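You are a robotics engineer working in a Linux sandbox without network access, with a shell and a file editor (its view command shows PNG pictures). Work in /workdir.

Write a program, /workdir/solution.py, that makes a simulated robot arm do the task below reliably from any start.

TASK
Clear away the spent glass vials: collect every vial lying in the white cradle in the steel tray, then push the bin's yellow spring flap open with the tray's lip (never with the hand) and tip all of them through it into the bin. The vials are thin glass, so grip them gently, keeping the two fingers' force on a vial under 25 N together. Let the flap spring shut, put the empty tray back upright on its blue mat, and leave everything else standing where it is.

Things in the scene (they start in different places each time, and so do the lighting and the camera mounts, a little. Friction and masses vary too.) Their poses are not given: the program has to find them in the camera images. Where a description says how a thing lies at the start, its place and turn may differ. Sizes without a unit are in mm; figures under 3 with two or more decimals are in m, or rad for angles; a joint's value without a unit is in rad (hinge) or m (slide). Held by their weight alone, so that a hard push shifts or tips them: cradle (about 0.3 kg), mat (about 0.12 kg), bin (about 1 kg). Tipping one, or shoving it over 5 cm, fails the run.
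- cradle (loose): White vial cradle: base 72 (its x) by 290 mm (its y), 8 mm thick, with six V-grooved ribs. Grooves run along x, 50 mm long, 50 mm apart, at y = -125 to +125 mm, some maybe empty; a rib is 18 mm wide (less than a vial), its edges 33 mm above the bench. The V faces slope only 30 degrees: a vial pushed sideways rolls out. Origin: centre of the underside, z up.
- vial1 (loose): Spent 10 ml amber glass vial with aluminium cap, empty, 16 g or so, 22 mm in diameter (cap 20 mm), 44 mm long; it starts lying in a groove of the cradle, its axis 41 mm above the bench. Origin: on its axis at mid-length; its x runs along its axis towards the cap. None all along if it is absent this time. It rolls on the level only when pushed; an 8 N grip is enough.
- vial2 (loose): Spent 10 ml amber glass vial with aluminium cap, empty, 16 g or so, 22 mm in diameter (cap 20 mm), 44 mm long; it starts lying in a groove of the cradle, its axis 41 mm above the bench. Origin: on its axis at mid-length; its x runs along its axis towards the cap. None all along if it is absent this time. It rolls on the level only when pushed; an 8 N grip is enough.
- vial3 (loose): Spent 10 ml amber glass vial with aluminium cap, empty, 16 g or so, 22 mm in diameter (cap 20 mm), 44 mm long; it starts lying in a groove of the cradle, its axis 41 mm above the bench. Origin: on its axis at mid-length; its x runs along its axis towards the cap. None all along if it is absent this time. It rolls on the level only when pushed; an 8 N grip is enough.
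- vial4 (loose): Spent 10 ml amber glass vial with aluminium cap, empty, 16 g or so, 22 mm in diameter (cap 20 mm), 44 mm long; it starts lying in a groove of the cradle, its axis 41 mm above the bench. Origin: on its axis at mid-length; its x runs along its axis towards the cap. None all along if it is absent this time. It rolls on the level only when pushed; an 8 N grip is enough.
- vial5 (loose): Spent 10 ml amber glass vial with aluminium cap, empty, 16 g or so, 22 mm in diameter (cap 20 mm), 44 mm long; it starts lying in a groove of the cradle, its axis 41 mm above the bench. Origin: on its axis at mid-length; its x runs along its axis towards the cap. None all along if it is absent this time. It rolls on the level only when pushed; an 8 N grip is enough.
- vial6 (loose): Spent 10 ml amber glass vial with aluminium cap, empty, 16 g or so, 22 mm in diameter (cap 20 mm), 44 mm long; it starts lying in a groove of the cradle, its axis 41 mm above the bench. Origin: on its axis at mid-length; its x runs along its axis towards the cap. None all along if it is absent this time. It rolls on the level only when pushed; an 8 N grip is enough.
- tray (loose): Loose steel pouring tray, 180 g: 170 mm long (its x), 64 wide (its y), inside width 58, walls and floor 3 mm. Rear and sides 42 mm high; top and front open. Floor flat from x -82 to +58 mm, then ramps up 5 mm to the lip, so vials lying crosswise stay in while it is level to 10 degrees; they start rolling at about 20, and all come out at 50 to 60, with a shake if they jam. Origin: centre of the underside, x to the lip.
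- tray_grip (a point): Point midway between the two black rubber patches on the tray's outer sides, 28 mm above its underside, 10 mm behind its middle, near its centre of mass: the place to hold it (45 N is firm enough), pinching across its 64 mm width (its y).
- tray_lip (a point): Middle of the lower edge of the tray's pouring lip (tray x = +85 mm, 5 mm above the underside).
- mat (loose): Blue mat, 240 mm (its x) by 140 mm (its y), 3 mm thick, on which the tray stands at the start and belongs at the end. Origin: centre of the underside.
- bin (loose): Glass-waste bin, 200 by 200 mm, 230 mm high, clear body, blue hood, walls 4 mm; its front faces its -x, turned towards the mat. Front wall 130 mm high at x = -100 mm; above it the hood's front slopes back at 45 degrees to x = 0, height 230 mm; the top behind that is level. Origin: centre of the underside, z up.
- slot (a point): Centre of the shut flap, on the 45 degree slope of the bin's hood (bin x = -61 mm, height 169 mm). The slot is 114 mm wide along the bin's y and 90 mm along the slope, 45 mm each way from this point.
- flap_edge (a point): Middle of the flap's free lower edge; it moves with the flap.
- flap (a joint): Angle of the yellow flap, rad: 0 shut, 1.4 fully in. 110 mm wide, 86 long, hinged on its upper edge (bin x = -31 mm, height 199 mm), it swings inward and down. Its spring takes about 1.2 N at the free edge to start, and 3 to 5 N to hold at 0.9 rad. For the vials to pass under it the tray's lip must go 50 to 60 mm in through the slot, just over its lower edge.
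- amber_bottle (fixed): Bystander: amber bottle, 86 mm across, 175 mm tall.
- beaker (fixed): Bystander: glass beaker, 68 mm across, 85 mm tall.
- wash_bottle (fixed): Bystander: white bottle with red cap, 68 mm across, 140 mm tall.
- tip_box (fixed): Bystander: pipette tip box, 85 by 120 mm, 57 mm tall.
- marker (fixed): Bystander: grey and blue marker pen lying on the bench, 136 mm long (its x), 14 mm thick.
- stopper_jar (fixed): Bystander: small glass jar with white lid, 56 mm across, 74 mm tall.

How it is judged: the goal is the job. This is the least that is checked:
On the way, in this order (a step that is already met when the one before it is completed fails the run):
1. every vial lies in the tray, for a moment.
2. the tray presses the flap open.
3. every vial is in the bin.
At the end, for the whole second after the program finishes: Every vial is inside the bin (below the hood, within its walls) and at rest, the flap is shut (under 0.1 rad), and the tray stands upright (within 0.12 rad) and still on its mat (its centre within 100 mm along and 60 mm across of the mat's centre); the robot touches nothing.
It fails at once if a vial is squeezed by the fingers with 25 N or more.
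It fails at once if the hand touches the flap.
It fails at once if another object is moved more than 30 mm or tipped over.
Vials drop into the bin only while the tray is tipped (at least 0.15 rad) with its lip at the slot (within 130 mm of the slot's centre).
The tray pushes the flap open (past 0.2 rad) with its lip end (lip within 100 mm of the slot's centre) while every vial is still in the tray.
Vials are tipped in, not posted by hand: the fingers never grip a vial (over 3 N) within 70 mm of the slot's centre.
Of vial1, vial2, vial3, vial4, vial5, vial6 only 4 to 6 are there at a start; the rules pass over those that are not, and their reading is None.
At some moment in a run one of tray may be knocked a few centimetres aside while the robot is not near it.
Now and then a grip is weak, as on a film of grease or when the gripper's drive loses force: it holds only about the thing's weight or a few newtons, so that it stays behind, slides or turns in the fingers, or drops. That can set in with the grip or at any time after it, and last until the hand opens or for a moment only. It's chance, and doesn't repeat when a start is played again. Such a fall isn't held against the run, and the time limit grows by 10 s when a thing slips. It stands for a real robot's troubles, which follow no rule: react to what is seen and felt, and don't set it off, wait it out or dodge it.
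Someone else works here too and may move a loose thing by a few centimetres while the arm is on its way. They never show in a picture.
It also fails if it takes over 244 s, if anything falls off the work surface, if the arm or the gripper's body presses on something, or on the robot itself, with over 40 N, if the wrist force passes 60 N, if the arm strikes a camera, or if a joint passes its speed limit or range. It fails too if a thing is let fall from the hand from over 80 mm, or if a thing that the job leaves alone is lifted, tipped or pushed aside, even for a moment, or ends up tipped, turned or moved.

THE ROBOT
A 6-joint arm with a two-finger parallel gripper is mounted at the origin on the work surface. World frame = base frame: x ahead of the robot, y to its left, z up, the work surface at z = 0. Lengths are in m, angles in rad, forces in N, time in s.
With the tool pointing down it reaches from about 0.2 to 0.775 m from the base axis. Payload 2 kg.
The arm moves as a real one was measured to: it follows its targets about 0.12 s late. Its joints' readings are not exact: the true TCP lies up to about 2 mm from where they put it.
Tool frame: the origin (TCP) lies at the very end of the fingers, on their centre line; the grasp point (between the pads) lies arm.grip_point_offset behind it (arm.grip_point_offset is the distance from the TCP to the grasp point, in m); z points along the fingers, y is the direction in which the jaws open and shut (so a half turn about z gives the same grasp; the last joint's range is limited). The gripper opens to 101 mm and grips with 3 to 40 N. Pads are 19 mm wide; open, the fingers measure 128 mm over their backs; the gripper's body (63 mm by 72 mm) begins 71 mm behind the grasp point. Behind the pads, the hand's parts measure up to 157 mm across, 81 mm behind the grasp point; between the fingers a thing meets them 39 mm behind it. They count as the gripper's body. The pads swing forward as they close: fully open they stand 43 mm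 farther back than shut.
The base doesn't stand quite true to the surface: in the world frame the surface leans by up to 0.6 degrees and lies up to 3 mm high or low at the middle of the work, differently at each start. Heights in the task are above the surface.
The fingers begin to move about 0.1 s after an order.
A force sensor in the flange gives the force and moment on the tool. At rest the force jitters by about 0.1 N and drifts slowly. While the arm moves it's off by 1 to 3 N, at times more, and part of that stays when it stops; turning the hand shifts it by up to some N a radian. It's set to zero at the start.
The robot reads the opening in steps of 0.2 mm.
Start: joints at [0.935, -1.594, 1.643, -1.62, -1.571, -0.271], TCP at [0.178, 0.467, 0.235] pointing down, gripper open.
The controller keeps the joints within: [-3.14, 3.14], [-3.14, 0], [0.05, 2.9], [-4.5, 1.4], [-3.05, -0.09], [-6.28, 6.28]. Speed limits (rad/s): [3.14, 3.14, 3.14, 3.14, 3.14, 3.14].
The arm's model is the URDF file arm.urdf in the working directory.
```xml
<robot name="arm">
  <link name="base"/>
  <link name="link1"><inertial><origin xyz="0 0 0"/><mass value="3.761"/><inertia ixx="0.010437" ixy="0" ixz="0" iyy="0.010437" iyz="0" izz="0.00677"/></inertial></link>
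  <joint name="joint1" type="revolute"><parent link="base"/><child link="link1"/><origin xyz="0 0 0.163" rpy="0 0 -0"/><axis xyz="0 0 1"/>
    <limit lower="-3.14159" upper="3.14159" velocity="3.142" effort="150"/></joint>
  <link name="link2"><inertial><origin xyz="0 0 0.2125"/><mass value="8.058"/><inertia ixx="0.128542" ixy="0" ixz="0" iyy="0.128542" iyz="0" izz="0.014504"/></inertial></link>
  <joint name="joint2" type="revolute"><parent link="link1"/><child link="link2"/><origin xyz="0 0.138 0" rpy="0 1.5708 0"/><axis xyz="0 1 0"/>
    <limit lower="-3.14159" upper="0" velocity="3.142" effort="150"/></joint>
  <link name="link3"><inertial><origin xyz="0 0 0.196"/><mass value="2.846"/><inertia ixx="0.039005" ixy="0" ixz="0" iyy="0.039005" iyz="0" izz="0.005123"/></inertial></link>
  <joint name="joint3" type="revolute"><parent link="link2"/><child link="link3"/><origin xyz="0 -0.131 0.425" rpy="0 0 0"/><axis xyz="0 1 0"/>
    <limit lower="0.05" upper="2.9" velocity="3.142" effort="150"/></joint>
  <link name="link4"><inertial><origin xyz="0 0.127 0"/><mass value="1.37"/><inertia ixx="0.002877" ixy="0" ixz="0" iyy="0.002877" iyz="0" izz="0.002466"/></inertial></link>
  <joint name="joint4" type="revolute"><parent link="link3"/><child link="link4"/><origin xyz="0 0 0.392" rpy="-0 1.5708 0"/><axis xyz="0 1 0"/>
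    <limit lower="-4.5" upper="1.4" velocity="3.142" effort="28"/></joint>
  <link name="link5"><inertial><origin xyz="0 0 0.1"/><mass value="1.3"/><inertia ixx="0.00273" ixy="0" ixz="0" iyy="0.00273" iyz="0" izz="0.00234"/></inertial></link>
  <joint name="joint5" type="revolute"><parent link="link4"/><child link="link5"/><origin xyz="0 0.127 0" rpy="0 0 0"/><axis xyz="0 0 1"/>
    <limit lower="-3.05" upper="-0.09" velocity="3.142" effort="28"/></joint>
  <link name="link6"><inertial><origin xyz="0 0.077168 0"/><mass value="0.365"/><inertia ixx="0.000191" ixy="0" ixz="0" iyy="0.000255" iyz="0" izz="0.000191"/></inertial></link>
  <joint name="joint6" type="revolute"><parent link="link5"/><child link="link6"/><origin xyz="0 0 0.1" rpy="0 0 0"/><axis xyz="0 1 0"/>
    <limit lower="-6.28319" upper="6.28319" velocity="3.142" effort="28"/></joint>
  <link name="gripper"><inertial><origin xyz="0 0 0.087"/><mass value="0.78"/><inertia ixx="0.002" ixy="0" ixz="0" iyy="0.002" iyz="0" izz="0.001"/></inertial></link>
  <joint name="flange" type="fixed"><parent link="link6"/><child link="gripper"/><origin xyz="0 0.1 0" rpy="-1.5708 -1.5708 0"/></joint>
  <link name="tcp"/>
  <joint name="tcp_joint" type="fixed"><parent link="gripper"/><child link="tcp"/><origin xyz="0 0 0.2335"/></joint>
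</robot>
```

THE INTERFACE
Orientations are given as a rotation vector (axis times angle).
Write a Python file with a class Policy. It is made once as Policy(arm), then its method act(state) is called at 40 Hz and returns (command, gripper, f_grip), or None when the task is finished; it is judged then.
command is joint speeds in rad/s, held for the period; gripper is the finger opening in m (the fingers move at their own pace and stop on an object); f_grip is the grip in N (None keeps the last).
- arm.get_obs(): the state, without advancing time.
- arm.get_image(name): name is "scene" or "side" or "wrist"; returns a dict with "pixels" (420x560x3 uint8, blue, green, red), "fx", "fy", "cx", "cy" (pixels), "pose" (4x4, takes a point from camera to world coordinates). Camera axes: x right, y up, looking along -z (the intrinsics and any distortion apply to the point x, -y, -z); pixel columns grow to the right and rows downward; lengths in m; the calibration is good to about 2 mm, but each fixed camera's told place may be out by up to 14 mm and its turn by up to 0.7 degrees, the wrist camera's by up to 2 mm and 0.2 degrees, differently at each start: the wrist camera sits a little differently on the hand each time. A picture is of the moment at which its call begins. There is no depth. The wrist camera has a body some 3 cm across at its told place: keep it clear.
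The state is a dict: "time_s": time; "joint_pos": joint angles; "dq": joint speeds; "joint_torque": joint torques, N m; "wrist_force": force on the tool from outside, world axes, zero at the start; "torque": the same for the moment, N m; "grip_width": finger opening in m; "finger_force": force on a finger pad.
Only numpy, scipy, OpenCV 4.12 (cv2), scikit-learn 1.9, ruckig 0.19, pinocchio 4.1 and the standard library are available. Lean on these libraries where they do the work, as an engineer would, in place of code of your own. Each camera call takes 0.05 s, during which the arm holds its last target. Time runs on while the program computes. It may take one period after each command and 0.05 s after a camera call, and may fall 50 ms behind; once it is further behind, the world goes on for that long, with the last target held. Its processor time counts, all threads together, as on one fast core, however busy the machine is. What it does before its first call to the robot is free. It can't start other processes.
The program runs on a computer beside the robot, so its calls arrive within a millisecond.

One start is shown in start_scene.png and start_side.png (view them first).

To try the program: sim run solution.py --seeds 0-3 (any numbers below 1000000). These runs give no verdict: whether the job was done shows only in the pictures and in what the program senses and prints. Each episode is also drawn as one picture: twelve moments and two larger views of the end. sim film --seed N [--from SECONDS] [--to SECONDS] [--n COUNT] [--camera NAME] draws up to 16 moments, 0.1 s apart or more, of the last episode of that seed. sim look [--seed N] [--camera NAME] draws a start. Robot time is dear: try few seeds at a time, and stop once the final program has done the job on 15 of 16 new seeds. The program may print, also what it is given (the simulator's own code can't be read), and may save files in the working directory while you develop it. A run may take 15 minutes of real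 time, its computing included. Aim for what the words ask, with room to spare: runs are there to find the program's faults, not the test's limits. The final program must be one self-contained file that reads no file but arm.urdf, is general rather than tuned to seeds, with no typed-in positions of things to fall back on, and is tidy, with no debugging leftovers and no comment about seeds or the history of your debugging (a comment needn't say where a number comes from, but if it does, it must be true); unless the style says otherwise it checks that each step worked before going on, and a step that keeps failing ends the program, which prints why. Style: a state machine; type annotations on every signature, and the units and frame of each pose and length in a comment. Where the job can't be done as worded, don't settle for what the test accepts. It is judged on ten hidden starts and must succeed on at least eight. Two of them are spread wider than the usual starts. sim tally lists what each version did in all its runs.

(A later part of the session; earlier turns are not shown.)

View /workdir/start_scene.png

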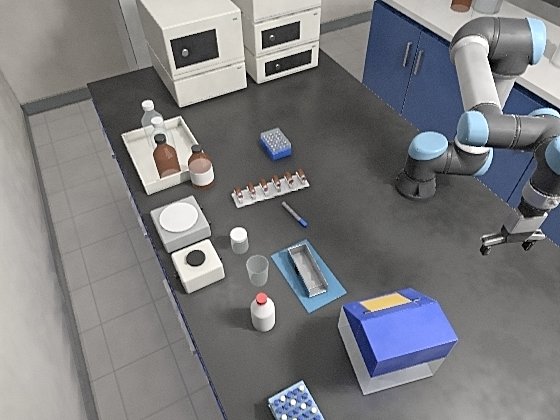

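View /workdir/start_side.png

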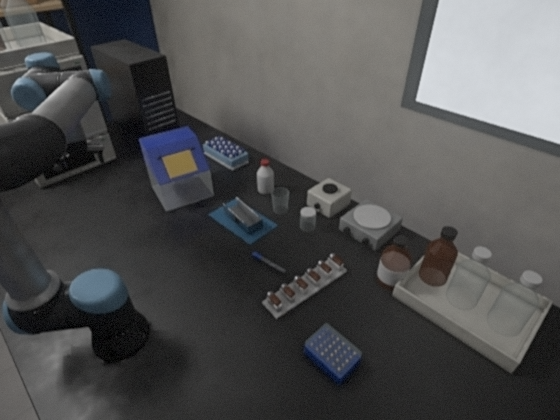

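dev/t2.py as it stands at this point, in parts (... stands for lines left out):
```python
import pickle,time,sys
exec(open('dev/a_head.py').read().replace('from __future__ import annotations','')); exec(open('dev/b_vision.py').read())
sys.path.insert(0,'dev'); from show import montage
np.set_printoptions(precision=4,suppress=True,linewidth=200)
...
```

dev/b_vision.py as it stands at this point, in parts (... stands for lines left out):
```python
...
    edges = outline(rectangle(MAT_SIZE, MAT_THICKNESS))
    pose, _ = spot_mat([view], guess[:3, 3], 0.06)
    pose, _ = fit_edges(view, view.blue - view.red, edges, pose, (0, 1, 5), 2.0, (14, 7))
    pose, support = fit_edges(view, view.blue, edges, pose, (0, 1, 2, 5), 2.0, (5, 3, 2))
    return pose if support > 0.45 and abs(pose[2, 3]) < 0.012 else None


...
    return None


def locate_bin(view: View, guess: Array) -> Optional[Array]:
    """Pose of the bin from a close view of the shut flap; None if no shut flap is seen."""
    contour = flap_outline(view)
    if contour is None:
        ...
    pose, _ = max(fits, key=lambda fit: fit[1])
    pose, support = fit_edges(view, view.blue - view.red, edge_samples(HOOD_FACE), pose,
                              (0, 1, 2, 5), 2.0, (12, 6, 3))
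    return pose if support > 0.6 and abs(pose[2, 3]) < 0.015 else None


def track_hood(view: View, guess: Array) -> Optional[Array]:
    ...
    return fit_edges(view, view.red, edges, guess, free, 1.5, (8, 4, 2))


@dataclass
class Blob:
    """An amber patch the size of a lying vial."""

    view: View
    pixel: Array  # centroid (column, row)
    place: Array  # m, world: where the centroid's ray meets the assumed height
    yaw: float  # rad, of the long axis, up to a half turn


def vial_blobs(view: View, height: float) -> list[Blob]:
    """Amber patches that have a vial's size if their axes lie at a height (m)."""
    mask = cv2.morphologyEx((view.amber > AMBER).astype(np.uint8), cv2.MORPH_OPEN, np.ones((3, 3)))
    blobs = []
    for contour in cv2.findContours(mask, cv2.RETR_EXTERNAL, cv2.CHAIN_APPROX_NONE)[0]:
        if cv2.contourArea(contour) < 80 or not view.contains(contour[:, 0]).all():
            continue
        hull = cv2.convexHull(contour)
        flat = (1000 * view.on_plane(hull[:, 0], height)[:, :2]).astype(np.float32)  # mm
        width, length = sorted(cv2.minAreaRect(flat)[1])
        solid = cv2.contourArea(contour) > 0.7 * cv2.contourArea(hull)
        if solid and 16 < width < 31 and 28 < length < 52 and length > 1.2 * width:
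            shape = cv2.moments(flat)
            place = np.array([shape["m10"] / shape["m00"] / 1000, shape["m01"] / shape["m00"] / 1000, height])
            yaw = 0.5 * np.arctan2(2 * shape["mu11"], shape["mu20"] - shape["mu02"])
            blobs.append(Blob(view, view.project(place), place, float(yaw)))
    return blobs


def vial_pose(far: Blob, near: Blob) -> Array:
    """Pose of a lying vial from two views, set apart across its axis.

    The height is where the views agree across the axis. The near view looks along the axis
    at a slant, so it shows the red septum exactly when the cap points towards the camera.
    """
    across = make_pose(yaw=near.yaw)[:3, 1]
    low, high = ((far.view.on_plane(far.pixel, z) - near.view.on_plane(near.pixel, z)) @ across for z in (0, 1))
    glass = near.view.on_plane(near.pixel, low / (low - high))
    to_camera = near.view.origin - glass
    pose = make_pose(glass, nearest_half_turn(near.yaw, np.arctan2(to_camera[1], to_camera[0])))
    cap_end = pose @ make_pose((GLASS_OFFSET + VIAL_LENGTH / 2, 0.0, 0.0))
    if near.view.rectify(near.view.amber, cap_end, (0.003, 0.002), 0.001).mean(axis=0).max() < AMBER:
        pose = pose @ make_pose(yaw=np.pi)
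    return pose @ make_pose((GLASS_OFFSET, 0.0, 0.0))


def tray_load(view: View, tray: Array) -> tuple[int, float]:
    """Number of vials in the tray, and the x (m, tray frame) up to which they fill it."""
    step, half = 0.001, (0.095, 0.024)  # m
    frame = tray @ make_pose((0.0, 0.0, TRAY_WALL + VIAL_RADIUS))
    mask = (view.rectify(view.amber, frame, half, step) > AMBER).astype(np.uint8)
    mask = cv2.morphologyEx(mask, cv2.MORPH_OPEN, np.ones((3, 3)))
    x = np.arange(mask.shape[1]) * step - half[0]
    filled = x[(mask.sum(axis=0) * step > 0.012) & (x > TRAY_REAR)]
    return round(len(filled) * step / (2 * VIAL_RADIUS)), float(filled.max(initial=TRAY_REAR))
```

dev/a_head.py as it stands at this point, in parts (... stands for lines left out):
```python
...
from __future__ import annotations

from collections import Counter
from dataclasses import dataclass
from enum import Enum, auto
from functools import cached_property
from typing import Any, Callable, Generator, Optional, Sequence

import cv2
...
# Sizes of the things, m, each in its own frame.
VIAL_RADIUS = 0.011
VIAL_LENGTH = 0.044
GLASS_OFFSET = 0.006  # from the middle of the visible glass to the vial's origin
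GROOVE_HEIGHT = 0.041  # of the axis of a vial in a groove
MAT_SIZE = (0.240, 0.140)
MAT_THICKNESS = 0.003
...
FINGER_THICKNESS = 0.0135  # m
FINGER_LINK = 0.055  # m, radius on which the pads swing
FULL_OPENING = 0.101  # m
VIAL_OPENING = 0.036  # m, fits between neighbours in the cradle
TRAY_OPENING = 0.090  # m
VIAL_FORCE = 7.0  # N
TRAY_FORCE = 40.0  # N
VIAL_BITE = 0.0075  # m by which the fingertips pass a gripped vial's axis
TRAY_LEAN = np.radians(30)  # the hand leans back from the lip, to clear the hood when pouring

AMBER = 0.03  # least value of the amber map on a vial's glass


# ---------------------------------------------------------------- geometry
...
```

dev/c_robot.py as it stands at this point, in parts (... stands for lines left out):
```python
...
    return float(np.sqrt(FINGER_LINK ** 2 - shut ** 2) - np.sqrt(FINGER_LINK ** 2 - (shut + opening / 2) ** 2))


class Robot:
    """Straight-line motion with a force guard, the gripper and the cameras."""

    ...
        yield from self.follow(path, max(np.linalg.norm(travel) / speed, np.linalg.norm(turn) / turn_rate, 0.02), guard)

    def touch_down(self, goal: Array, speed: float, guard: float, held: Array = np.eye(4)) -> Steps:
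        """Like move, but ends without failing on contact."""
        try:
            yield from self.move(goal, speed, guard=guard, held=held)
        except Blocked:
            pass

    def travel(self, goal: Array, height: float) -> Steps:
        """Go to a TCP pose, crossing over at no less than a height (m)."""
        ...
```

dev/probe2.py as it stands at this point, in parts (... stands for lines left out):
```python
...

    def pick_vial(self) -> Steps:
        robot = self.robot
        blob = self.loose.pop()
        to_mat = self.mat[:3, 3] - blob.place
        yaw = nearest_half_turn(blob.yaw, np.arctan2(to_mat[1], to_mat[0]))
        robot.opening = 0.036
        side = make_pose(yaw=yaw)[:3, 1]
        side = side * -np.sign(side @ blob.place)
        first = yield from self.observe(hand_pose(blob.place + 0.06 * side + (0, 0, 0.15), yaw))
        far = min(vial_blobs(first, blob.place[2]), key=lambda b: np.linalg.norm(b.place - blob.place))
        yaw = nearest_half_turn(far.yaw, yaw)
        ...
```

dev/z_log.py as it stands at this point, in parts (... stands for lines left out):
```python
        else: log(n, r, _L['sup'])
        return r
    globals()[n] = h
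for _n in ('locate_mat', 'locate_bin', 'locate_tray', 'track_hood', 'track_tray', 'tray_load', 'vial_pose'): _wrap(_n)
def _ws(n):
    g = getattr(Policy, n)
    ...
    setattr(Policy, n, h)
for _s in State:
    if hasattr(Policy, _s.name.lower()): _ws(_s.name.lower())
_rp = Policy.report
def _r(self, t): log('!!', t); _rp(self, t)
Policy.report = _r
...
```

```bash
cd /workdir; python3 - <<'E'
s=open('dev/b_vision.py').read()
a=s.index('@dataclass\nclass Blob')
s=s[:a]+'''@dataclass
class Blob:
    """An amber patch in a picture, measured on the level plane at an assumed height."""

    view: View
    contour: Array  # pixels
    place: Array  # m, world, of its centroid
    yaw: float  # rad, of its long axis, up to a half turn
    width: float  # m
    length: float  # m

    def at(self, height: float) -> Array:
        """Its place (m, world) if it really lies at a height (m)."""
        return self.view.on_plane(self.view.project(self.place), height)

    @property
    def is_lying_vial(self) -> bool:
        solid = cv2.contourArea(self.contour) > 0.7 * cv2.contourArea(cv2.convexHull(self.contour))
        return solid and 0.016 < self.width < 0.031 and max(0.028, 1.2 * self.width) < self.length < 0.052


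def amber_mask(view: View) -> Array:
    mask = (view.amber > AMBER) & (view.red > 40)
    return cv2.morphologyEx(mask.astype(np.uint8), cv2.MORPH_OPEN, np.ones((3, 3)))


def amber_blobs(view: View, height: float, ignore: Optional[Array] = None) -> list[Blob]:
    """The amber patches, outside a mask of pixels to ignore, measured at a height (m)."""
    mask = amber_mask(view) if ignore is None else amber_mask(view) & (1 - ignore)
    blobs = []
    for contour in cv2.findContours(mask, cv2.RETR_EXTERNAL, cv2.CHAIN_APPROX_NONE)[0]:
        pixels = contour[:, 0]
        if (cv2.contourArea(contour) < 30 or not view.contains(pixels).all()
                or view.amber[cv2.drawContours(0 * mask, [contour], 0, 1, -1) > 0].max() < SURE_AMBER):
            continue
        flat = (1000 * view.on_plane(cv2.convexHull(contour)[:, 0], height)[:, :2]).astype(np.float32)  # mm
        width, length = sorted(cv2.minAreaRect(flat)[1])
        shape = cv2.moments(flat)
        place = np.array([shape["m10"] / shape["m00"] / 1000, shape["m01"] / shape["m00"] / 1000, height])
        yaw = 0.5 * np.arctan2(2 * shape["mu11"], shape["mu20"] - shape["mu02"])
        blobs.append(Blob(view, contour, place, float(yaw), width / 1000, length / 1000))
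    return blobs


def nearest_blob(blobs: Sequence[Blob], place: Array, tolerance: float) -> Optional[Blob]:
    """The blob nearest to a place (m, world), if within a tolerance (m)."""
    gaps = [np.linalg.norm(blob.place - place) for blob in blobs]
    return blobs[int(np.argmin(gaps))] if gaps and min(gaps) < tolerance else None


def triangulate(far: Blob, near: Blob) -> Array:
    """Place (m, world) of a lying vial, at the height where two views agree across its axis."""
    across = make_pose(yaw=near.yaw)[:3, 1]
    low, high = ((far.at(height) - near.at(height)) @ across for height in (0.0, 1.0))
    return near.at(low / (low - high))


def vial_in_heap(blob: Blob) -> Array:
    """Pose of the glass of the most exposed of several vials that lie touching."""
    def glass(x: Array, y: Array) -> Array:
        return 2 * inside(x, y, GLASS_SIZE) - 1

    layer = (blob.view, ramp(blob.view.amber, 0.5 * AMBER, 1.5 * AMBER), glass)
    return match_template([layer], np.add(GLASS_SIZE, 0.012), blob.place, blob.length / 2,
                          np.radians(np.arange(0, 180, 5)), 0.001)[0]


def amber_points(view: View, frame: Array, half_size: Sequence[float], level: float = AMBER) -> Array:
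    """Amber spots (m, in the frame) on a 1 mm grid over a patch of a frame's xy plane."""
    mask = (view.rectify(view.amber, frame, half_size, 0.001) > level).astype(np.uint8)
    rows, columns = np.nonzero(cv2.morphologyEx(mask, cv2.MORPH_OPEN, np.ones((3, 3))))
    return np.stack([columns * 0.001 - half_size[0], rows * 0.001 - half_size[1], 0.0 * rows], axis=1)


def tray_load(view: View, tray: Array) -> tuple[int, float]:
    """Number of vials in the tray seen from above, and the x (m, tray frame) up to which they fill it."""
    x = amber_points(view, shifted(tray, (0, 0, TRAY_WALL + VIAL_RADIUS)), (0.090, 0.024))[:, 0]
    x = x[x > TRAY_REAR]
    if len(x) < 80:
        return 0, TRAY_REAR
    return max(1, round(len(x) * 1e-6 / (GLASS_SIZE[0] * GLASS_SIZE[1] * 1.05))), float(x.max())


def tray_is_empty(view: View, tray: Array) -> bool:
    """Whether the held tray's floor is bare; sight lines that pass over the lip are left out."""
    frame = tray @ make_pose((0.0, 0.0, TRAY_WALL + VIAL_RADIUS))
    return len(amber_points(view, frame, (0.062, 0.024), SURE_AMBER)) < 80


'''
s=s.replace('''def locate_bin(view: View, guess: Array) -> Optional[Array]:
    """Pose of the bin from a close view of the shut flap; None if no shut flap is seen."""''','''def locate_bin(view: View, guess: Array) -> Optional[Array]:
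    """Pose of the bin from a close view of its sloping face; None unless the flap is seen shut."""''')
s=s.replace('''    return pose if support > 0.6 and abs(pose[2, 3]) < 0.015 else None
''','''    # Open by 0.1 rad, the flap's free edge would leave more than this margin (m) of the slot bare.
    flap_face = pose @ make_pose(SLOT_CENTRE, pitch=-np.pi / 4)
    covered = view.rectify(view.yellow, flap_face, np.array(FLAP_SIZE) / 2 - 0.003, 0.002) > 0.03
    return pose if support > 0.5 and abs(pose[2, 3]) < 0.015 and covered.mean() > 0.9 else None
''').replace("    # Open by 0.1 rad, the flap's free edge would leave more than this margin (m) of the slot bare.\n","")
s=s.replace('''(0, 1, 2, 5), 2.0, (5, 3, 2))
    return pose if support > 0.45 and abs(pose[2, 3]) < 0.012''','''(0, 1, 2, 5), 2.0, (5, 3, 2))
    return pose if support > 0.4 and abs(pose[2, 3]) < 0.012''')
open('dev/b_vision.py','w').write(s)

s=open('dev/a_head.py').read()
s=s.replace("GLASS_OFFSET = 0.006  # from the middle of the visible glass to the vial's origin\n","GLASS_SIZE = (0.035, 0.022)  # the amber part of a lying vial, from above\n")
s=s.replace("AMBER = 0.03  # least value of the amber map on a vial's glass\n","AMBER = 0.03  # value of the amber map at the edge of a vial's glass\nSURE_AMBER = 0.05  # more than reflections of the flap reach\n")
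s=s.replace("VIAL_OPENING = 0.036  # m, fits between neighbours in the cradle\n","")
s=s.replace("VIAL_BITE = 0.0075  # m by which the fingertips pass a gripped vial's axis\n","VIAL_BITE = 0.007  # m by which the fingertips pass a gripped vial's axis\nVIAL_LEAN = np.radians(25)  # most the hand leans with a vial\n")
open('dev/a_head.py','w').write(s)

s=open('dev/c_robot.py').read()
s=s.replace('''class Robot:''','''def hand_points(opening: float, camera: Array) -> Array:
    """Points (m, TCP frame) on the outside of the hand at an opening (m), and of its camera."""
    tip, back = -pad_retreat(opening), opening / 2 + FINGER_THICKNESS
    sections = ((0.010, back, tip), (0.012, back, tip - 0.03), (0.016, back + 0.015, tip - 0.045),
                (0.036, 0.036, -0.086), (0.04, 0.04, -0.15), (0.045, 0.045, -0.23))  # half x, half y, z
    hand = [(i * x, j * y, z) for x, y, z in sections for i in (-1, 0, 1) for j in (-1, 1)]
    return np.vstack([hand, camera[:3, 3] + 0.018 * np.array(list(product((-1, 1), repeat=3)))])


def gap_to_bin(bin_pose: Array, points: Array) -> float:
    """Lower bound on the distance (m) from world points to the bin; negative inside it."""
    x, y, z = transform(inverse(bin_pose), points).T
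    top = HOOD_FACE[0, 2]
    return float(np.max([np.abs(x) - BIN_HALF_WIDTH, np.abs(y) - BIN_HALF_WIDTH, z - top,
                         (z - x - top) / np.sqrt(2)], axis=0).min())


def gap_to_tray(tray: Array, points: Array) -> float:
    """Lower bound on the distance (m) from world points to the tray; negative inside it."""
    x, y, z = transform(inverse(tray), points).T
    return float(np.max([np.abs(x) - TRAY_SIZE[0] / 2, np.abs(y) - TRAY_SIZE[1] / 2, z - TRAY_HEIGHT], axis=0).min())


class Robot:''')
s=s.replace('''        """Like move, but ends without failing on contact."""
        try:
            yield from self.move(goal, speed, guard=guard, held=held)
        except Blocked:
            pass
''','''        """Like move, but a contact ends it without failing; returns whether there was one."""
        try:
            yield from self.move(goal, speed, guard=guard, held=held)
        except Blocked:
            return True
        return False
''')
open('dev/c_robot.py','w').write(s)
E
sed -i 's/^from typing/from itertools import product\nfrom typing/; s/^from dataclasses import dataclass/from dataclasses import dataclass, field/' dev/a_head.py
cat > dev/d_policy.py <<'E'
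# ------------------------------------------------------------------ policy

class State(Enum):
    SURVEY = auto()
    PICK_VIAL = auto()
    PLACE_VIAL = auto()
    LOCATE_BIN = auto()
    GRASP_TRAY = auto()
    OPEN_FLAP = auto()
    POUR = auto()
    RETURN_TRAY = auto()
    VERIFY = auto()
    RECOVER = auto()
    DONE = auto()


MAX_FAILURES = 6  # of any one state
MAX_SURVEYS = 14
SURVEY_BEARINGS = np.radians((30, 0, -30))  # about the base axis
SURVEY_POSE = hand_pose((0.42, 0.0, 0.45), 0.0, -0.49)  # TCP at bearing 0, camera looking down
CLEAR_HEIGHT = 0.27  # m, TCP height that clears the bin and all bystanders
CARRY_HEIGHT = 0.15  # m, height at which a carried thing clears the bystanders near the mat

# Lip positions at the slot: tilt (degrees), depth past the sill and gap above it (m, tray axes).
# Tipped, the tray's underside holds the light bin against the flap's push, so the gap is small.
# The sweep is brisk: vials that wait at a half-open flap climb it and jam.
READY = (-6.0, -0.030, 0.006)
PRESS = (-6.0, 0.035, 0.003)
POUR_SWEEP = (PRESS, (20.0, 0.030, 0.002), (41.0, 0.060, 0.002), (52.0, 0.060, 0.003))
POUR_TIME = 0.6  # s at cruising speed
SHALLOW = 0.018  # m, depth at which the tray can tip back while the flap still closes off its lip


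@dataclass
class Vial:
    """A vial as measured for gripping."""

    place: Array  # m, world: the point on its axis to grip
    yaw: float = 0.0  # rad, of its axis if it lies, up to a half turn
    upright: bool = False
    hemmed_in: bool = False  # no room for the fingers at its sides
    neighbours: Array = field(default_factory=lambda: np.zeros((0, 3)))  # m, world: spots on other vials


@dataclass
class Grasp:
    """A way to grip a vial."""

    pose: Array  # TCP, world
    width: float  # m, of the vial between the fingers
    opening: float  # m, for the approach
    slope: float  # rad, lean of the hand at which the held vial lies level


def lip_at_slot(tilt_degrees: float, depth: float, gap: float) -> Array:
    """Pose (bin frame) of the tray's lip, depth (m) past the sill and gap (m) above it."""
    return make_pose(SLOT_SILL, pitch=np.radians(tilt_degrees)) @ make_pose((depth, 0.0, gap))


def heading(start: Array, end: Array) -> float:
    """Direction (rad) from one world point (m) to another."""
    return float(np.arctan2(end[1] - start[1], end[0] - start[0]))


def within(pose: Array, size: Sequence[float], point: Array, grow: float = 0.0) -> bool:
    """Whether a world point (m) lies over a thing's footprint (m), grown by grow (m)."""
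    x, y, _ = transform(inverse(pose), point)
    return bool(inside(x, y, size, grow))


def required(value: Any, failure: str) -> Any:
    if value is None:
        raise StepFailed(failure)
    return value


class Policy:
    """The state machine. Each state is a generator of joint speeds that returns the next state."""

    def __init__(self, arm: Any) -> None:
        self.robot = Robot(arm)
        self.mat: Optional[Array] = None  # poses, world
        self.tray: Optional[Array] = None
        self.bin: Optional[Array] = None
        self.hood_bias = np.eye(4)  # bin pose relative to where the scene camera puts it
        self.bystanders: list[Array] = []  # per survey view, the amber pixels that are no vial
        self.loose: list[Array] = []  # m, world: places of the vials still to be collected
        self.grasp: Optional[Grasp] = None  # the latest on a vial
        self.held = np.eye(4)  # pose of the gripped tray in the TCP frame
        self.held_bias = np.eye(4)  # that pose relative to where the wrist camera puts it
        self.held_width: Optional[float] = None  # m, finger opening while something is held
        self.total = 0  # vials found at the start
        self.in_tray = 0
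        self.poured = 0
        self.surveys = 0
        self.grips_blocked = 0  # in a row; each moves on to the next way of gripping
        self.floor_blocked = False  # the fingers found no room in the tray for this vial
        self.failures: Counter[State] = Counter()
        self.steps = self.run()

    def act(self, state: dict[str, Any]) -> Optional[tuple[Array, float, float]]:
        self.robot.update(state)
        speeds = next(self.steps, None)
        return None if speeds is None else (speeds, self.robot.opening, self.robot.grip_force)

    def run(self) -> Steps:
        handlers = {
            State.SURVEY: self.survey, State.PICK_VIAL: self.pick_vial, State.PLACE_VIAL: self.place_vial,
            State.LOCATE_BIN: self.locate_bin, State.GRASP_TRAY: self.grasp_tray,
            State.OPEN_FLAP: self.open_flap, State.POUR: self.pour, State.RETURN_TRAY: self.return_tray,
            State.VERIFY: self.verify, State.RECOVER: self.recover,
        }
        state = State.SURVEY
        while state is not State.DONE:
            try:
                state = yield from handlers[state]()
            except StepFailed as failure:
                self.report(f"{state.name} failed: {failure}")
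                self.failures[state] += 1
                if self.failures[state] >= MAX_FAILURES:
                    self.report(f"giving up, as {state.name} keeps failing")
                    return
                state = State.RECOVER
            self.robot.watch = None

    def report(self, text: str) -> None:
        print(f"[{self.robot.state['time_s']:5.1f} s] {text}")

    # ---- finding the things

    def support_height(self, point: Array) -> float:
        """Height (m) of the mat or the bench under a world point (m)."""
        return self.mat[2, 3] + MAT_THICKNESS * within(self.mat, MAT_SIZE, point)

    def find_mat_and_bin(self, views: Sequence[View]) -> None:
        """Rough poses of the mat and of the bin, which faces it."""
        mat, score = spot_mat(views, SURVEY_POSE[:3, 3] * (1, 1, 0), 0.5)
        if score < 0.4:
            raise StepFailed("no mat in sight")
        for view in [self.robot.look("side"), self.robot.look("scene"), *views]:
            contour = flap_outline(view)
            if contour is not None:
                slot = view.on_plane(contour.mean(axis=0), SLOT_CENTRE[2])
                self.mat, self.bin = mat, make_pose(slot, heading(mat[:3, 3], slot)) @ make_pose(-SLOT_CENTRE)
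                return
        raise StepFailed("no bin in sight")

    def find_tray(self, view: View, centre: Array, radius: float, yaws: Array) -> Optional[Array]:
        """Pose of the tray within a radius (m) of a centre (m, world), on the mat or on the bench."""
        tray = locate_tray(view, np.r_[centre[:2], self.support_height(centre)], radius, yaws)
        if tray is not None and abs(tray[2, 3] - self.support_height(tray[:3, 3])) > 0.001:
            centre = np.r_[tray[:2, 3], self.support_height(tray[:3, 3])]
            return locate_tray(view, centre, 0.005, np.array([yaw_of(tray)]))
        return tray

    def refind_tray(self, view: View) -> None:
        """Update the tray's pose, allowing for a knock."""
        yaws = yaw_of(self.tray) + np.radians(np.arange(-36, 37, 3))
        self.tray = required(self.find_tray(view, self.tray[:3, 3], 0.06, yaws), "the tray is not where it was")

    def look_down_on(self, place: Array, yaw: float) -> Steps:
        """Returns a view from straight above a place (m, world), the hand clear of everything."""
        yield from self.robot.travel(self.robot.viewpoint(place, 0.46, yaw, -0.2, 0.215), CLEAR_HEIGHT)
        return (yield from self.robot.steady_look())

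    def inspect_mat(self) -> Steps:
        """Measure the mat and the tray and count the vials in the tray."""
        view = yield from self.look_down_on(self.mat[:3, 3], nearest_half_turn(yaw_of(self.mat) + np.pi / 2, 0.0))
        mat = locate_mat(view, self.mat)
        if mat is not None or self.tray is None:
            self.mat = required(mat, "the mat's edges are not clear")
        yaws = np.radians(np.arange(0, 360, 3))
        tray = self.find_tray(view, self.mat[:3, 3], 0.09, yaws)
        if tray is None and self.tray is not None:
            view = yield from self.look_down_on(self.tray[:3, 3], 0.0)
            tray = self.find_tray(view, self.tray[:3, 3], 0.14, yaws)
        self.tray = required(tray, "no upright tray in sight")
        self.in_tray, _ = tray_load(view, self.tray)

    def inspect_bin(self) -> Steps:
        """Measure the bin from close by, and tie the scene camera's view of it to that."""
        robot = self.robot
        slot = transform(self.bin, SLOT_CENTRE)
        yield from robot.travel(robot.viewpoint(slot, 0.29, yaw_of(self.bin) + np.pi, 0.26, 0.2), CLEAR_HEIGHT)
        yield from robot.wait(0.3)
        self.bin = required(locate_bin((yield from robot.steady_look()), self.bin), "no shut flap in sight")
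        seen = track_hood(robot.look("scene"), self.bin)
        if seen is not None:
            self.hood_bias = inverse(seen) @ self.bin

    def follow_bin(self) -> None:
        """Update the bin's pose from the scene camera, if that can see it."""
        seen = track_hood(self.robot.look("scene"), self.bin @ inverse(self.hood_bias))
        if seen is not None:
            self.bin = seen @ self.hood_bias

    def is_stowed(self, blob: Blob) -> bool:
        """Whether an amber patch lies in the tray or in the bin."""
        place = blob.at(self.mat[2, 3] + VIAL_RADIUS)
        return within(self.tray, TRAY_SIZE, place, -0.002) or within(self.bin, [2 * BIN_HALF_WIDTH] * 2, place)

    def list_loose_vials(self, views: Sequence[View]) -> None:
        """At first the patches shaped like a lying vial; later any amber that is not a bystander's."""
        if self.bystanders:
            blobs = [blob for view, ignore in zip(views, self.bystanders)
                     for blob in amber_blobs(view, 2 * VIAL_RADIUS, ignore) if blob.width > 0.009]
        else:
            blobs = [blob for view in views for blob in amber_blobs(view, GROOVE_HEIGHT) if blob.is_lying_vial]
        self.loose = []
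        for blob in sorted(blobs, key=lambda blob: np.linalg.norm((blob.place - blob.view.origin)[:2])):
            if (reachable(blob.place, 0.02) and not self.is_stowed(blob)
                    and all(np.linalg.norm(blob.place - place) > 0.03 for place in self.loose)):
                self.loose.append(blob.place)
        self.loose.sort(key=np.linalg.norm, reverse=True)

    def note_bystanders(self, views: Sequence[View]) -> None:
        """Remember, from the first survey, the amber that does not belong to a vial."""
        for view in views:
            mask = amber_mask(view)
            for place in self.loose:
                radius = 0.04 * view.focal / (view.origin[2] - place[2])  # pixels
                cv2.circle(mask, tuple(int(value) for value in view.project(place)), int(radius), 0, -1)
            self.bystanders.append(cv2.dilate(mask, np.ones((11, 11))))

    # ---- measuring and gripping a vial

    def sight_vial(self, pose: Array, expected: Array, tolerance: float) -> Steps:
        """Returns the lying vial seen from a TCP pose within a tolerance (m) of a place (m, world)."""
        yield from self.robot.move(pose)
        blobs = amber_blobs((yield from self.robot.steady_look()), expected[2])
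        return nearest_blob([blob for blob in blobs if blob.is_lying_vial], expected, tolerance)

    def measure_lying_vial(self, place: Array, yaw: float) -> Steps:
        """Returns the vial near a place (m, world), measured from two views set apart across its axis."""
        yaw = nearest_half_turn(yaw, heading(place, self.mat[:3, 3]))
        across = make_pose(yaw=yaw)[:3, 1]
        aside = place - 0.06 * np.sign(across @ place) * across
        far = yield from self.sight_vial(at_height(hand_pose(aside, yaw), 0.2), place, 0.045)
        if far is None:
            return None
        over = hand_pose(far.place, nearest_half_turn(far.yaw, yaw))
        near = yield from self.sight_vial(at_height(over, 0.11), far.place, 0.02)
        place = triangulate(far, required(near, "the vial has moved"))
        height = place[2] - self.support_height(place)
        if not VIAL_RADIUS - 0.008 < height < GROOVE_HEIGHT + 0.012:
            raise StepFailed("the two views of the vial disagree")
        return Vial(place, near.yaw, hemmed_in=VIAL_RADIUS + 0.005 < height < VIAL_RADIUS + 0.013)

    def measure_stray_vial(self, place: Array) -> Steps:
        """Returns the vial near a place (m, world), which may stand, touch others or lie by the bin."""
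        view = yield from self.look_down_on(place, heading(np.zeros(3), place))
        place = np.r_[place[:2], self.support_height(place) + VIAL_RADIUS]
        blobs = [blob for blob in amber_blobs(view, place[2]) if blob.width > 0.009 and not self.is_stowed(blob)]
        blob = nearest_blob(blobs, place, 0.04)
        if blob is None:
            return None
        if blob.length < 0.030:
            vial = Vial(blob.at(place[2] + 0.025) - (0, 0, 0.010), upright=True)
        elif not blob.is_lying_vial:
            pose = vial_in_heap(blob)
            vial = Vial(pose[:3, 3], yaw_of(pose))
        elif gap_to_bin(self.bin, blob.place) < 0.12:
            vial = Vial(blob.place, blob.yaw)
        else:
            vial = yield from self.measure_lying_vial(blob.place, blob.yaw)
        if vial is not None:
            frame = make_pose(np.r_[vial.place[:2], place[2]], vial.yaw)
            spots = amber_points(view, frame, (0.06, 0.06))
            others = inside(spots[:, 0], spots[:, 1], GLASS_SIZE, 0.005) == 0
            vial.neighbours = transform(frame, spots[others])
        return vial

    def choose_grasp(self, vial: Vial) -> Grasp:
        """The most direct grip that keeps the hand off the bin, the tray and other vials."""
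        across, ends = (2 * VIAL_RADIUS, 0.035), (VIAL_LENGTH, 0.064)  # m: width and opening
        if vial.upright:
            yaw = heading(vial.place, self.mat[:3, 3])
            ways = [(yaw + turn, VIAL_LEAN, across) for turn in np.radians((0, 45, -45, 90, -90, 135, -135, 180))]
        else:
            ways = [(nearest_half_turn(vial.yaw + turn, yaw_of(self.robot.tcp)), lean, size)
                    for lean in (0.0, -VIAL_LEAN, VIAL_LEAN) for turn, size in ((0.0, across), (np.pi / 2, ends))
                    if size is ends or not vial.hemmed_in]
        rated = []
        for yaw, lean, (width, opening) in ways:
            bite = VIAL_BITE - 0.01 * abs(lean)
            pose = hand_pose(vial.place, yaw, lean) @ make_pose((0.0, 0.0, bite + pad_retreat(width)))
            points = transform(pose, hand_points(opening, self.robot.camera))
            x, y, _ = transform(inverse(make_pose(vial.place, yaw)), vial.neighbours).T
            crowded = inside(x, y, (0.020, opening + 2 * FINGER_THICKNESS), 0.002).sum() > 5
            gap = min(gap_to_bin(self.bin, points) - 0.004, gap_to_tray(self.tray, points), 0.003) - 0.01 * crowded
            rated.append((gap, Grasp(pose, width, opening, lean - np.pi / 2 * vial.upright)))
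        rated.sort(key=lambda entry: -entry[0])
        usable = [grasp for gap, grasp in rated if gap > 0] or [grasp for _, grasp in rated[:2]]
        return usable[self.grips_blocked % len(usable)]

    # ---- checks on the grip

    def holding(self) -> bool:
        return self.held_width is not None and abs(self.robot.width - self.held_width) < 0.004

    def check_held(self) -> None:
        if not self.holding():
            raise StepFailed("the thing slipped out of the fingers")

    def check_firm(self) -> None:
        self.check_held()
        if self.robot.squeeze < 0.6:
            raise StepFailed("the grip has gone weak")

    def see_held_tray(self) -> Steps:
        """Returns a view, the held tray's pose in it, and whether it has kept its seat in the fingers."""
        view = yield from self.robot.steady_look()
        self.check_held()
        hand = view.pose @ inverse(self.robot.camera)
        expected = hand @ self.held @ inverse(self.held_bias)
        seen, support = track_tray(view, expected, (0, 2, 4))
        slide, turn = pose_gap(expected, seen)
        if support > 0.25 and slide < 0.004 and turn < np.radians(3):
            return view, seen, True
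        grip = make_pose(TRAY_GRIP)
        guesses = [expected @ grip @ make_pose((0.0, 0.0, sag), pitch=pitch) @ inverse(grip)
                   for sag in (0.0, -0.008) for pitch in np.radians(np.arange(-24, 25, 6))]
        seen, support = max((track_tray(view, guess, (0, 2, 4)) for guess in guesses), key=lambda fit: fit[1])
        if support < 0.25:
            return view, expected, False
        self.held = inverse(hand) @ seen @ self.held_bias
        slide, turn = pose_gap(expected, seen)
        return view, seen, slide < 0.004 and turn < np.radians(3)

    def check_tray_seated(self) -> Steps:
        _, _, seated = yield from self.see_held_tray()
        if not seated:
            raise StepFailed("the tray has shifted in the fingers")

    def close_on(self, width: float, force: float) -> Steps:
        """Close on a thing of a width (m) with a force (N) and check the grip."""
        yield from self.robot.settle()
        yield from self.robot.grip(width - 0.010, force)
        if abs(self.robot.width - width) > 0.004 or self.robot.squeeze < 0.6:
            raise StepFailed(f"poor grip: {self.robot.width * 1000:.0f} mm, {self.robot.squeeze:.0%} of the force")
        self.held_width = self.robot.width

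    def release(self, clearance: float) -> Steps:
        """Open the fingers by a clearance (m)."""
        self.held_width, self.robot.watch = None, None
        yield from self.robot.grip(min(self.robot.width + clearance, FULL_OPENING), self.robot.grip_force)

    # ---- moving the tray

    def move_lip(self, position: Sequence[float], speed: float, guard: float = 22.0) -> Steps:
        """Take the lip straight to a position at the slot, in m/s."""
        yield from self.robot.move(self.bin @ lip_at_slot(*position), speed, 1.2, guard,
                                   self.held @ make_pose(TRAY_LIP))

    def sweep_lip(self) -> Steps:
        """Tip the tray through the positions of the pouring sweep in one motion."""
        release = inverse(self.held @ make_pose(TRAY_LIP))
        table = np.array(POUR_SWEEP)

        def path(share: float) -> Array:
            tilt = table[0, 0] + share * (table[-1, 0] - table[0, 0])
            return self.bin @ lip_at_slot(*(np.interp(tilt, table[:, 0], column) for column in table.T)) @ release

        yield from self.robot.follow(path, POUR_TIME, 35.0)

    def tip_back(self) -> Steps:
        """Draw the lip back to just inside the slot and raise it, so that any vials roll back."""
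        lip = inverse(self.bin) @ self.robot.tcp @ self.held
        tilt = np.degrees(pin.rpy.matrixToRpy(lip[:3, :3])[1])
        if tilt > 0:
            yield from self.move_lip((tilt, SHALLOW, 0.004), 0.12, 30.0)
            yield from self.move_lip((READY[0], SHALLOW, 0.007), 0.12, 30.0)
            yield from self.robot.wait(0.8 if self.in_tray else 0.0)

    def set_tray_down(self, place: Array, yaw: float) -> Steps:
        """Lower the tray onto a place (m, world) until it touches, and let go."""
        robot = self.robot
        self.tray = make_pose(np.r_[place[:2], self.support_height(place)], yaw)
        if (robot.tcp @ self.held)[2, 3] > self.tray[2, 3] + 0.03:
            yield from robot.touch_down(shifted(self.tray, (0, 0, 0.025)), 0.3, 12.0, self.held)
        yield from robot.touch_down(shifted(self.tray, (0, 0, 0.0005)), 0.035, 8.0, self.held)
        yield from robot.settle()
        yield from self.release(TRAY_OPENING - TRAY_SIZE[1])

    # ---- states

    def survey(self) -> Steps:
        """Look over the whole bench and decide what is left to do."""
        robot = self.robot
        yield from robot.rise(CLEAR_HEIGHT)
        self.surveys += 1
        if self.surveys > MAX_SURVEYS:
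            self.report("giving up, as the job makes no headway")
            return State.DONE
        robot.opening = FULL_OPENING
        views = []
        for bearing in SURVEY_BEARINGS:
            yield from robot.move(make_pose(yaw=bearing) @ SURVEY_POSE, 0.5)
            views.append((yield from robot.steady_look()))
        if self.mat is None:
            self.find_mat_and_bin(views)
        yield from self.inspect_mat()
        self.list_loose_vials(views)
        if not self.bystanders:
            if not self.loose:
                raise StepFailed("no vials in sight")
            self.note_bystanders(views)
            self.total = len(self.loose)
        self.report(f"{len(self.loose)} vials loose, {self.in_tray} in the tray, {self.poured} poured")

        on_mat = within(self.mat, MAT_SIZE, self.tray[:3, 3], -0.022)
        if self.loose:
            cramped = gap_to_bin(self.bin, transform(self.tray, rectangle(TRAY_SIZE))) < 0.04
            mat_free = not any(within(self.mat, MAT_SIZE, place) for place in self.loose)
            return State.GRASP_TRAY if cramped and mat_free and not on_mat else State.PICK_VIAL
        if self.in_tray:
            return State.LOCATE_BIN
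        return State.VERIFY if on_mat else State.GRASP_TRAY

    def pick_vial(self) -> Steps:
        """Measure the next vial, grip it and lift it."""
        robot = self.robot
        place = self.loose.pop()
        robot.opening = 0.035
        if self.surveys == 1:
            row = np.linalg.svd(np.array(self.loose + [place, self.row_end]) - place)[2][0]
            vial = yield from self.measure_lying_vial(place, np.arctan2(row[0], -row[1]))
        else:
            vial = yield from self.measure_stray_vial(place)
        if vial is None:
            return State.PICK_VIAL if self.loose else State.SURVEY

        self.grasp = grasp = self.choose_grasp(vial)
        robot.opening = grasp.opening
        if robot.tcp[2, 3] > CARRY_HEIGHT:
            yield from robot.travel(shifted(grasp.pose, (0, 0, 0.06)), CLEAR_HEIGHT)
            yield from robot.move(shifted(grasp.pose, (0, 0, 0.035)), 0.08, guard=6.0)
        elif grasp.width < VIAL_LENGTH:
            seen = yield from self.sight_vial(shifted(grasp.pose, (0, 0, 0.035)), vial.place, 0.006)
            required(seen, "the vial has moved")
        else:
            yield from robot.move(shifted(grasp.pose, (0, 0, 0.035)), 0.2)
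        if (yield from robot.touch_down(grasp.pose, 0.035, 4.5)):
            short = robot.tcp[2, 3] - grasp.pose[2, 3]
            yield from robot.move(shifted(robot.tcp, (0, 0, 0.001 + pad_retreat(grasp.opening)
                                                      - pad_retreat(grasp.width))), 0.05)
            if short > 0.004:
                self.grips_blocked += 1
                raise StepFailed("the fingers met something beside the vial")
        yield from self.close_on(grasp.width, VIAL_FORCE)
        self.grips_blocked, self.floor_blocked = 0, False
        robot.watch = self.check_firm
        try:
            yield from robot.move(shifted(robot.tcp, (0, 0, 0.006)), 0.03)
        except StepFailed:
            yield from robot.touch_down(grasp.pose, 0.03, 4.5)
            yield from self.release(grasp.opening - grasp.width)
            raise
        robot.watch = self.check_held
        yield from robot.rise(CARRY_HEIGHT if gap_to_bin(self.bin, vial.place) > 0.12 else CLEAR_HEIGHT, 0.25)
        return State.PLACE_VIAL

    def place_vial(self) -> Steps:
        """Lay the vial crosswise in the tray, rolling the earlier ones back with the finger."""
        robot, grasp = self.robot, self.grasp
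        robot.watch = self.check_held
        yaw = nearest_half_turn(yaw_of(self.tray) + np.pi / 2, 0.0)
        over = at_height(hand_pose(self.tray[:3, 3], yaw) @ make_pose((-0.045, 0.0, 0.0)), CARRY_HEIGHT)
        yield from robot.travel(over, max(CARRY_HEIGHT, robot.tcp[2, 3]))
        view = yield from robot.steady_look()
        self.refind_tray(view)
        count, front = tray_load(view, self.tray)

        by_ends = grasp.width == VIAL_LENGTH
        yaw = nearest_half_turn(yaw_of(self.tray) + np.pi / 2, yaw) + np.pi / 2 * by_ends
        lean = 0.0 if by_ends else float(np.clip(grasp.slope, -VIAL_LEAN, VIAL_LEAN))
        slope = 0.0 if by_ends else abs(grasp.slope - lean)
        middle = np.array([0.0, 0.0, -VIAL_BITE - pad_retreat(grasp.width)])  # m, of the vial, TCP frame
        if not by_ends and slope == 0:
            axis = view.pose @ inverse(robot.camera) @ make_pose(middle, pitch=lean, roll=np.pi)
            middle += make_pose(pitch=lean)[:3, 0] * vial_offset(view, axis)

        def above_floor(x: float, lift: float) -> Array:
            """TCP pose that holds the vial at x (m, tray frame), lift (m) above the floor."""
            height = np.interp(x, *TRAY_FLOOR) + VIAL_RADIUS * np.cos(slope) + VIAL_LENGTH / 2 * np.sin(slope)
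            return hand_pose(transform(self.tray, np.array([x, 0.0, height + lift])), yaw, lean) @ make_pose(-middle)

        room = FINGER_THICKNESS + VIAL_RADIUS + 0.0035
        rest = min(TRAY_REAR + 2 * VIAL_RADIUS * max(count, 1) + room, TRAY_FLOOR[0][0])
        entry = max(rest, front + room + 0.002)
        if by_ends or self.floor_blocked or entry > 0.105:
            # The fingers cannot go between the walls, so the vial is let go from the rim.
            x = float(np.clip(front + 0.014, -0.04, 0.045))
            yield from robot.move(above_floor(x, 0.055), 0.3)
            yield from robot.touch_down(above_floor(x, 0.038 if by_ends else 0.020), 0.03, 4.0)
        else:
            yield from robot.move(above_floor(entry, 0.046), 0.3)
            self.floor_blocked = True
            yield from robot.move(above_floor(entry, 0.009), 0.055, guard=5.0)
            yield from robot.touch_down(above_floor(entry, -0.001), 0.018, 2.5)
            lift = robot.tcp[2, 3] - above_floor(entry, 0.0)[2, 3] + 0.002
            yield from robot.move(above_floor(entry, lift), 0.05)
            yield from robot.touch_down(above_floor(rest, lift), 0.05, 6.0)
        yield from robot.settle()
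        yield from self.release(0.005)
        yield from robot.rise(CARRY_HEIGHT, 0.25)
        return State.PICK_VIAL if self.loose else State.SURVEY

    def locate_bin(self) -> Steps:
        yield from self.inspect_bin()
        return State.GRASP_TRAY

    def grasp_tray(self) -> Steps:
        """Grip the tray by its rubber patches and try the grip with a short lift."""
        robot = self.robot
        robot.opening = TRAY_OPENING
        over = robot.viewpoint(self.tray[:3, 3], 0.33, yaw_of(self.tray) + np.pi, 0.0, 0.13)
        hand = hand_points(TRAY_OPENING, robot.camera)
        if gap_to_bin(self.bin, transform(over, hand)) < 0.02:
            over = at_height(over, CLEAR_HEIGHT)
        yield from robot.travel(over, CLEAR_HEIGHT)
        self.refind_tray((yield from robot.steady_look()))

        # Where the bin leaves no room to lean, the tray is gripped upright and put right on the mat first.
        reach = make_pose((0.0, 0.0, robot.arm.grip_point_offset + pad_retreat(TRAY_SIZE[1]) - 0.001))
        grip = hand_pose(TRAY_GRIP, np.pi, TRAY_LEAN) @ reach  # TCP in the tray frame
        can_lean = gap_to_bin(self.bin, transform(self.tray @ grip, hand)) > 0.015
        if not can_lean:
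            grip = hand_pose(TRAY_GRIP, np.pi) @ reach
        yield from robot.move(shifted(self.tray @ grip, (0, 0, 0.045)), 0.25)
        yield from robot.move(self.tray @ grip, 0.05, guard=7.0)
        yield from self.close_on(TRAY_SIZE[1], TRAY_FORCE)
        self.held = inverse(grip)
        view = robot.look()
        gripped = view.pose @ inverse(robot.camera) @ self.held
        self.held_bias = inverse(track_tray(view, gripped, (0, 1, 2, 4, 5))[0]) @ gripped
        robot.watch = self.check_firm
        yield from robot.move(shifted(self.tray, (0, 0, 0.012)), 0.05, held=self.held)
        yield from self.check_tray_seated()
        return State.OPEN_FLAP if can_lean and self.in_tray and not self.loose else State.RETURN_TRAY

    def open_flap(self) -> Steps:
        """Carry the tray to the slot, nose up, and press the flap in with the lip."""
        robot = self.robot
        robot.watch = self.check_firm
        ready = self.bin @ lip_at_slot(*READY) @ inverse(make_pose(TRAY_LIP))
        if abs(wrap(yaw_of(ready) - yaw_of(self.tray))) > np.pi / 4:
            ready = at_height(ready, CARRY_HEIGHT + 0.01)
        raised = at_height(self.tray, ready[2, 3]) @ make_pose(pitch=np.radians(READY[0]))
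        yield from robot.move(raised, 0.25, held=self.held)
        yield from robot.move(ready, 0.25, 1.5, held=self.held)
        yield from self.check_tray_seated()
        self.follow_bin()
        yield from self.move_lip(READY, 0.15)
        yield from self.move_lip(PRESS, 0.08, guard=10.0)
        yield from self.check_tray_seated()
        return State.POUR

    def pour(self) -> Steps:
        """Tip the vials under the flap; if they jam, roll them back and tip again."""
        robot = self.robot
        robot.watch = self.check_held
        for _ in range(3):
            self.follow_bin()
            yield from self.move_lip(PRESS, 0.05, guard=12.0)
            yield from self.sweep_lip()
            yield from robot.wait(0.6)
            view, tray, seated = yield from self.see_held_tray()
            self.follow_bin()
            if tray_is_empty(view, tray):
                self.poured, self.in_tray = self.poured + self.in_tray, 0
                return State.RETURN_TRAY
            if not seated:
                raise StepFailed("the tray has shifted in the fingers")
            self.report("the vials have jammed; tipping again")
            yield from self.tip_back()
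        raise StepFailed("the vials keep jamming")

    def return_tray(self) -> Steps:
        """Set the tray down in the middle of the mat, its lip towards the bin."""
        robot = self.robot
        robot.watch = self.check_held
        lip = transform(inverse(self.bin) @ robot.tcp @ self.held, np.array(TRAY_LIP))
        if lip[0] > -BIN_HALF_WIDTH - 0.01 and lip[2] > 0.05:
            yield from self.tip_back()
            yield from self.move_lip((READY[0], READY[1], 0.008), 0.15, 30.0)
        else:
            yield from robot.move(at_height(robot.tcp @ self.held, CARRY_HEIGHT), 0.25, held=self.held)
        place = self.mat[:3, 3]
        yaw = nearest_half_turn(yaw_of(self.mat), heading(place, self.bin[:3, 3]))
        over = at_height(make_pose(place, yaw, np.radians(READY[0])), (robot.tcp @ self.held)[2, 3])
        yield from robot.move(over, 0.25, 1.5, held=self.held)
        yield from self.set_tray_down(place, yaw)
        return State.SURVEY

    def verify(self) -> Steps:
        """No vial is left about and the empty tray is on its mat; the flap must be shut, too."""
        yield from self.inspect_bin()
        self.report(f"finished: {self.poured} vials poured of {self.total} found; flap shut, tray on its mat")
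        return State.DONE

    def recover(self) -> Steps:
        """After a failed step: put down whatever is held, then start again from a survey."""
        robot = self.robot
        has_tray = self.held_width is not None and self.held_width > 0.055
        tray = robot.tcp @ self.held
        if has_tray and self.holding():
            if tray[2, 3] > 0.03 and not within(self.mat, MAT_SIZE, tray[:3, 3], -0.03):
                return State.RETURN_TRAY
            yield from self.set_tray_down(tray[:3, 3], yaw_of(tray))
        elif self.holding():
            robot.watch = self.check_held
            yield from self.inspect_mat()
            return State.PLACE_VIAL
        else:
            if has_tray:
                self.tray = make_pose(np.r_[tray[:2, 3], self.mat[2, 3]], yaw_of(tray))
            yield from self.release(0.012)
        return State.SURVEY
E
python3 - <<'E'
s=open('/workdir/dev/d_policy.py').read()
# first-survey vials keep the direction seen in the survey
s=s.replace('''        place = self.loose.pop()
        robot.opening = 0.035
        if self.surveys == 1:
            row = np.linalg.svd(np.array(self.loose + [place, self.row_end]) - place)[2][0]
            vial = yield from self.measure_lying_vial(place, np.arctan2(row[0], -row[1]))
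        else:
            vial = yield from self.measure_stray_vial(place)
''','''        blob = self.loose.pop()
        robot.opening = VIAL_OPENING
        if self.surveys == 1:
            vial = yield from self.measure_lying_vial(blob.place, blob.yaw)
        else:
            vial = yield from self.measure_stray_vial(blob.place)
''')
s=s.replace("self.loose: list[Array] = []  # m, world: places of the vials still to be collected","self.loose: list[Blob] = []  # vials still to be collected")
s=s.replace('''np.linalg.norm(blob.place - place) > 0.03 for place in self.loose)):
                self.loose.append(blob.place)
        self.loose.sort(key=np.linalg.norm, reverse=True)''','''nearest_blob(self.loose, blob.place, 0.03) is None:
                self.loose.append(blob)
        self.loose.sort(key=lambda blob: -np.linalg.norm(blob.place))''').replace('''            if (reachable(blob.place, 0.02) and not self.is_stowed(blob)
                    and all(nearest_blob(self.loose, blob.place, 0.03) is None:''','''            known = nearest_blob(self.loose, blob.place, 0.03) is not None
            if reachable(blob.place, 0.02) and not known and not self.is_stowed(blob):''')
s=s.replace("            for place in self.loose:\n","            for place in (blob.place for blob in self.loose):\n")
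s=s.replace("within(self.mat, MAT_SIZE, place) for place in self.loose","within(self.mat, MAT_SIZE, blob.place) for blob in self.loose")
s=s.replace("(2 * VIAL_RADIUS, 0.035)","(2 * VIAL_RADIUS, VIAL_OPENING)")
s=s.replace('''        except StepFailed:
            yield from robot.touch_down(grasp.pose''','''        except StepFailed:
            robot.watch = None
            yield from robot.touch_down(grasp.pose''')
open('/workdir/dev/d_policy.py','w').write(s)
s=open('/workdir/dev/b_vision.py').read()
s=s.replace('''def tray_load(''','''def vial_offset(view: View, axis: Array) -> float:
    """How far (m) the held vial's middle lies along a frame whose x runs up its axis to the camera's side.

    The nearest amber, be it the glass's base or the cap's red septum, marks that end of the vial.
    """
    x = amber_points(view, axis, (0.045, 0.004))[:, 0]
    slant = 0.004  # m by which the round end overhangs in this view
    return float(np.clip(x.max() - slant - VIAL_LENGTH / 2, -0.012, 0.012)) if len(x) else 0.0


def tray_load(''')
open('/workdir/dev/b_vision.py','w').write(s)
s=open('/workdir/dev/a_head.py').read()
s=s.replace("TRAY_OPENING =","VIAL_OPENING = 0.035  # m, fits between neighbours in the cradle\nTRAY_OPENING =")
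open('/workdir/dev/a_head.py','w').write(s)
s=open('/workdir/dev/z_log.py').read()
s=s.replace("'vial_pose')","'triangulate', 'vial_offset', 'tray_is_empty', 'vial_in_heap')")
s=s.replace("_rp = Policy.report","""_cg = Policy.choose_grasp
def _c(self, v):
    g = _cg(self, v); log('grasp', v.place, np.degrees(v.yaw), 'up', v.upright, 'hem', v.hemmed_in, len(v.neighbours), '->', g.pose, g.width, np.degrees(g.slope)); return g
Policy.choose_grasp = _c
_rp = Policy.report""")
open('/workdir/dev/z_log.py','w').write(s)
E
sh dev/build.sh; time sim run dev/dbg.py --seeds 102,108,119,126 | grep -v drawn
```

```text
seed 102: ran (141.0 s, 1.05 s of it while the program computed)
  peaks (forces smoothed over 0.04 s; joint_speed as a share of its limit): {'wrist_N': 14.97, 'joint_speed': 0.75}; upsets: ['bin was moved 26 mm at 14.9 s', 'tray knocked at 47.9 s']
  printed:
    [  5.4 s] 6 vials loose, 0 in the tray, 0 poured
    [ 90.6 s] 0 vials loose, 6 in the tray, 0 poured
    [112.0 s] 0 vials loose, 6 in the tray, 0 poured
    [137.3 s] 0 vials loose, 0 in the tray, 6 poured
    [139.4 s] finished: 6 vials poured of 6 found; flap shut, tray on its mat
    saved 2418a
seed 108: ran (142.53 s, 1.33 s of it while the program computed)
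  peaks (forces smoothed over 0.04 s; joint_speed as a share of its limit): {'wrist_N': 11.64, 'joint_speed': 0.75}; upsets: ['tray knocked at 33.5 s', 'bin was moved 27 mm at 102.9 s']
  printed:
    [  5.8 s] 6 vials loose, 0 in the tray, 0 poured
    [ 38.9 s] PICK_VIAL failed: the grip has gone weak
    [ 46.0 s] 4 vials loose, 2 in the tray, 0 poured
    [112.8 s] 0 vials loose, 6 in the tray, 0 poured
    [138.8 s] 0 vials loose, 0 in the tray, 6 poured
    [140.8 s] finished: 6 vials poured of 6 found; flap shut, tray on its mat
    saved 2469a
seed 119: ran (111.5 s, 1.12 s of it while the program computed)
  peaks (forces smoothed over 0.04 s; joint_speed as a share of its limit): {'wrist_N': 24.14, 'joint_speed': 0.73}; upsets: ['tray knocked at 32.7 s', 'bin was moved 27 mm at 91.4 s']
  printed:
    [  5.5 s] 4 vials loose, 0 in the tray, 0 poured
    [ 64.5 s] 0 vials loose, 4 in the tray, 0 poured
    [ 72.0 s] GRASP_TRAY failed: the grip has gone weak
    [ 79.6 s] 0 vials loose, 4 in the tray, 0 poured
    [107.4 s] 0 vials loose, 0 in the tray, 4 poured
    [109.9 s] finished: 4 vials poured of 4 found; flap shut, tray on its mat
    saved 2435a
seed 126: ran (142.47 s, 1.14 s of it while the program computed)
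  peaks (forces smoothed over 0.04 s; joint_speed as a share of its limit): {'wrist_N': 12.13, 'joint_speed': 0.72}; upsets: ['tray knocked at 9.7 s']
  printed:
    [  5.5 s] 6 vials loose, 0 in the tray, 0 poured
    [ 92.6 s] 0 vials loose, 6 in the tray, 0 poured
    [102.1 s] OPEN_FLAP failed: the tray has shifted in the fingers
    [112.7 s] 0 vials loose, 6 in the tray, 0 poured
    [138.7 s] 0 vials loose, 0 in the tray, 6 poured
    [140.9 s] finished: 6 vials poured of 6 found; flap shut, tray on its mat
    saved 2381a
4 run

real	7m55.356s
user	0m0.059s
sys	0m0.033s
```

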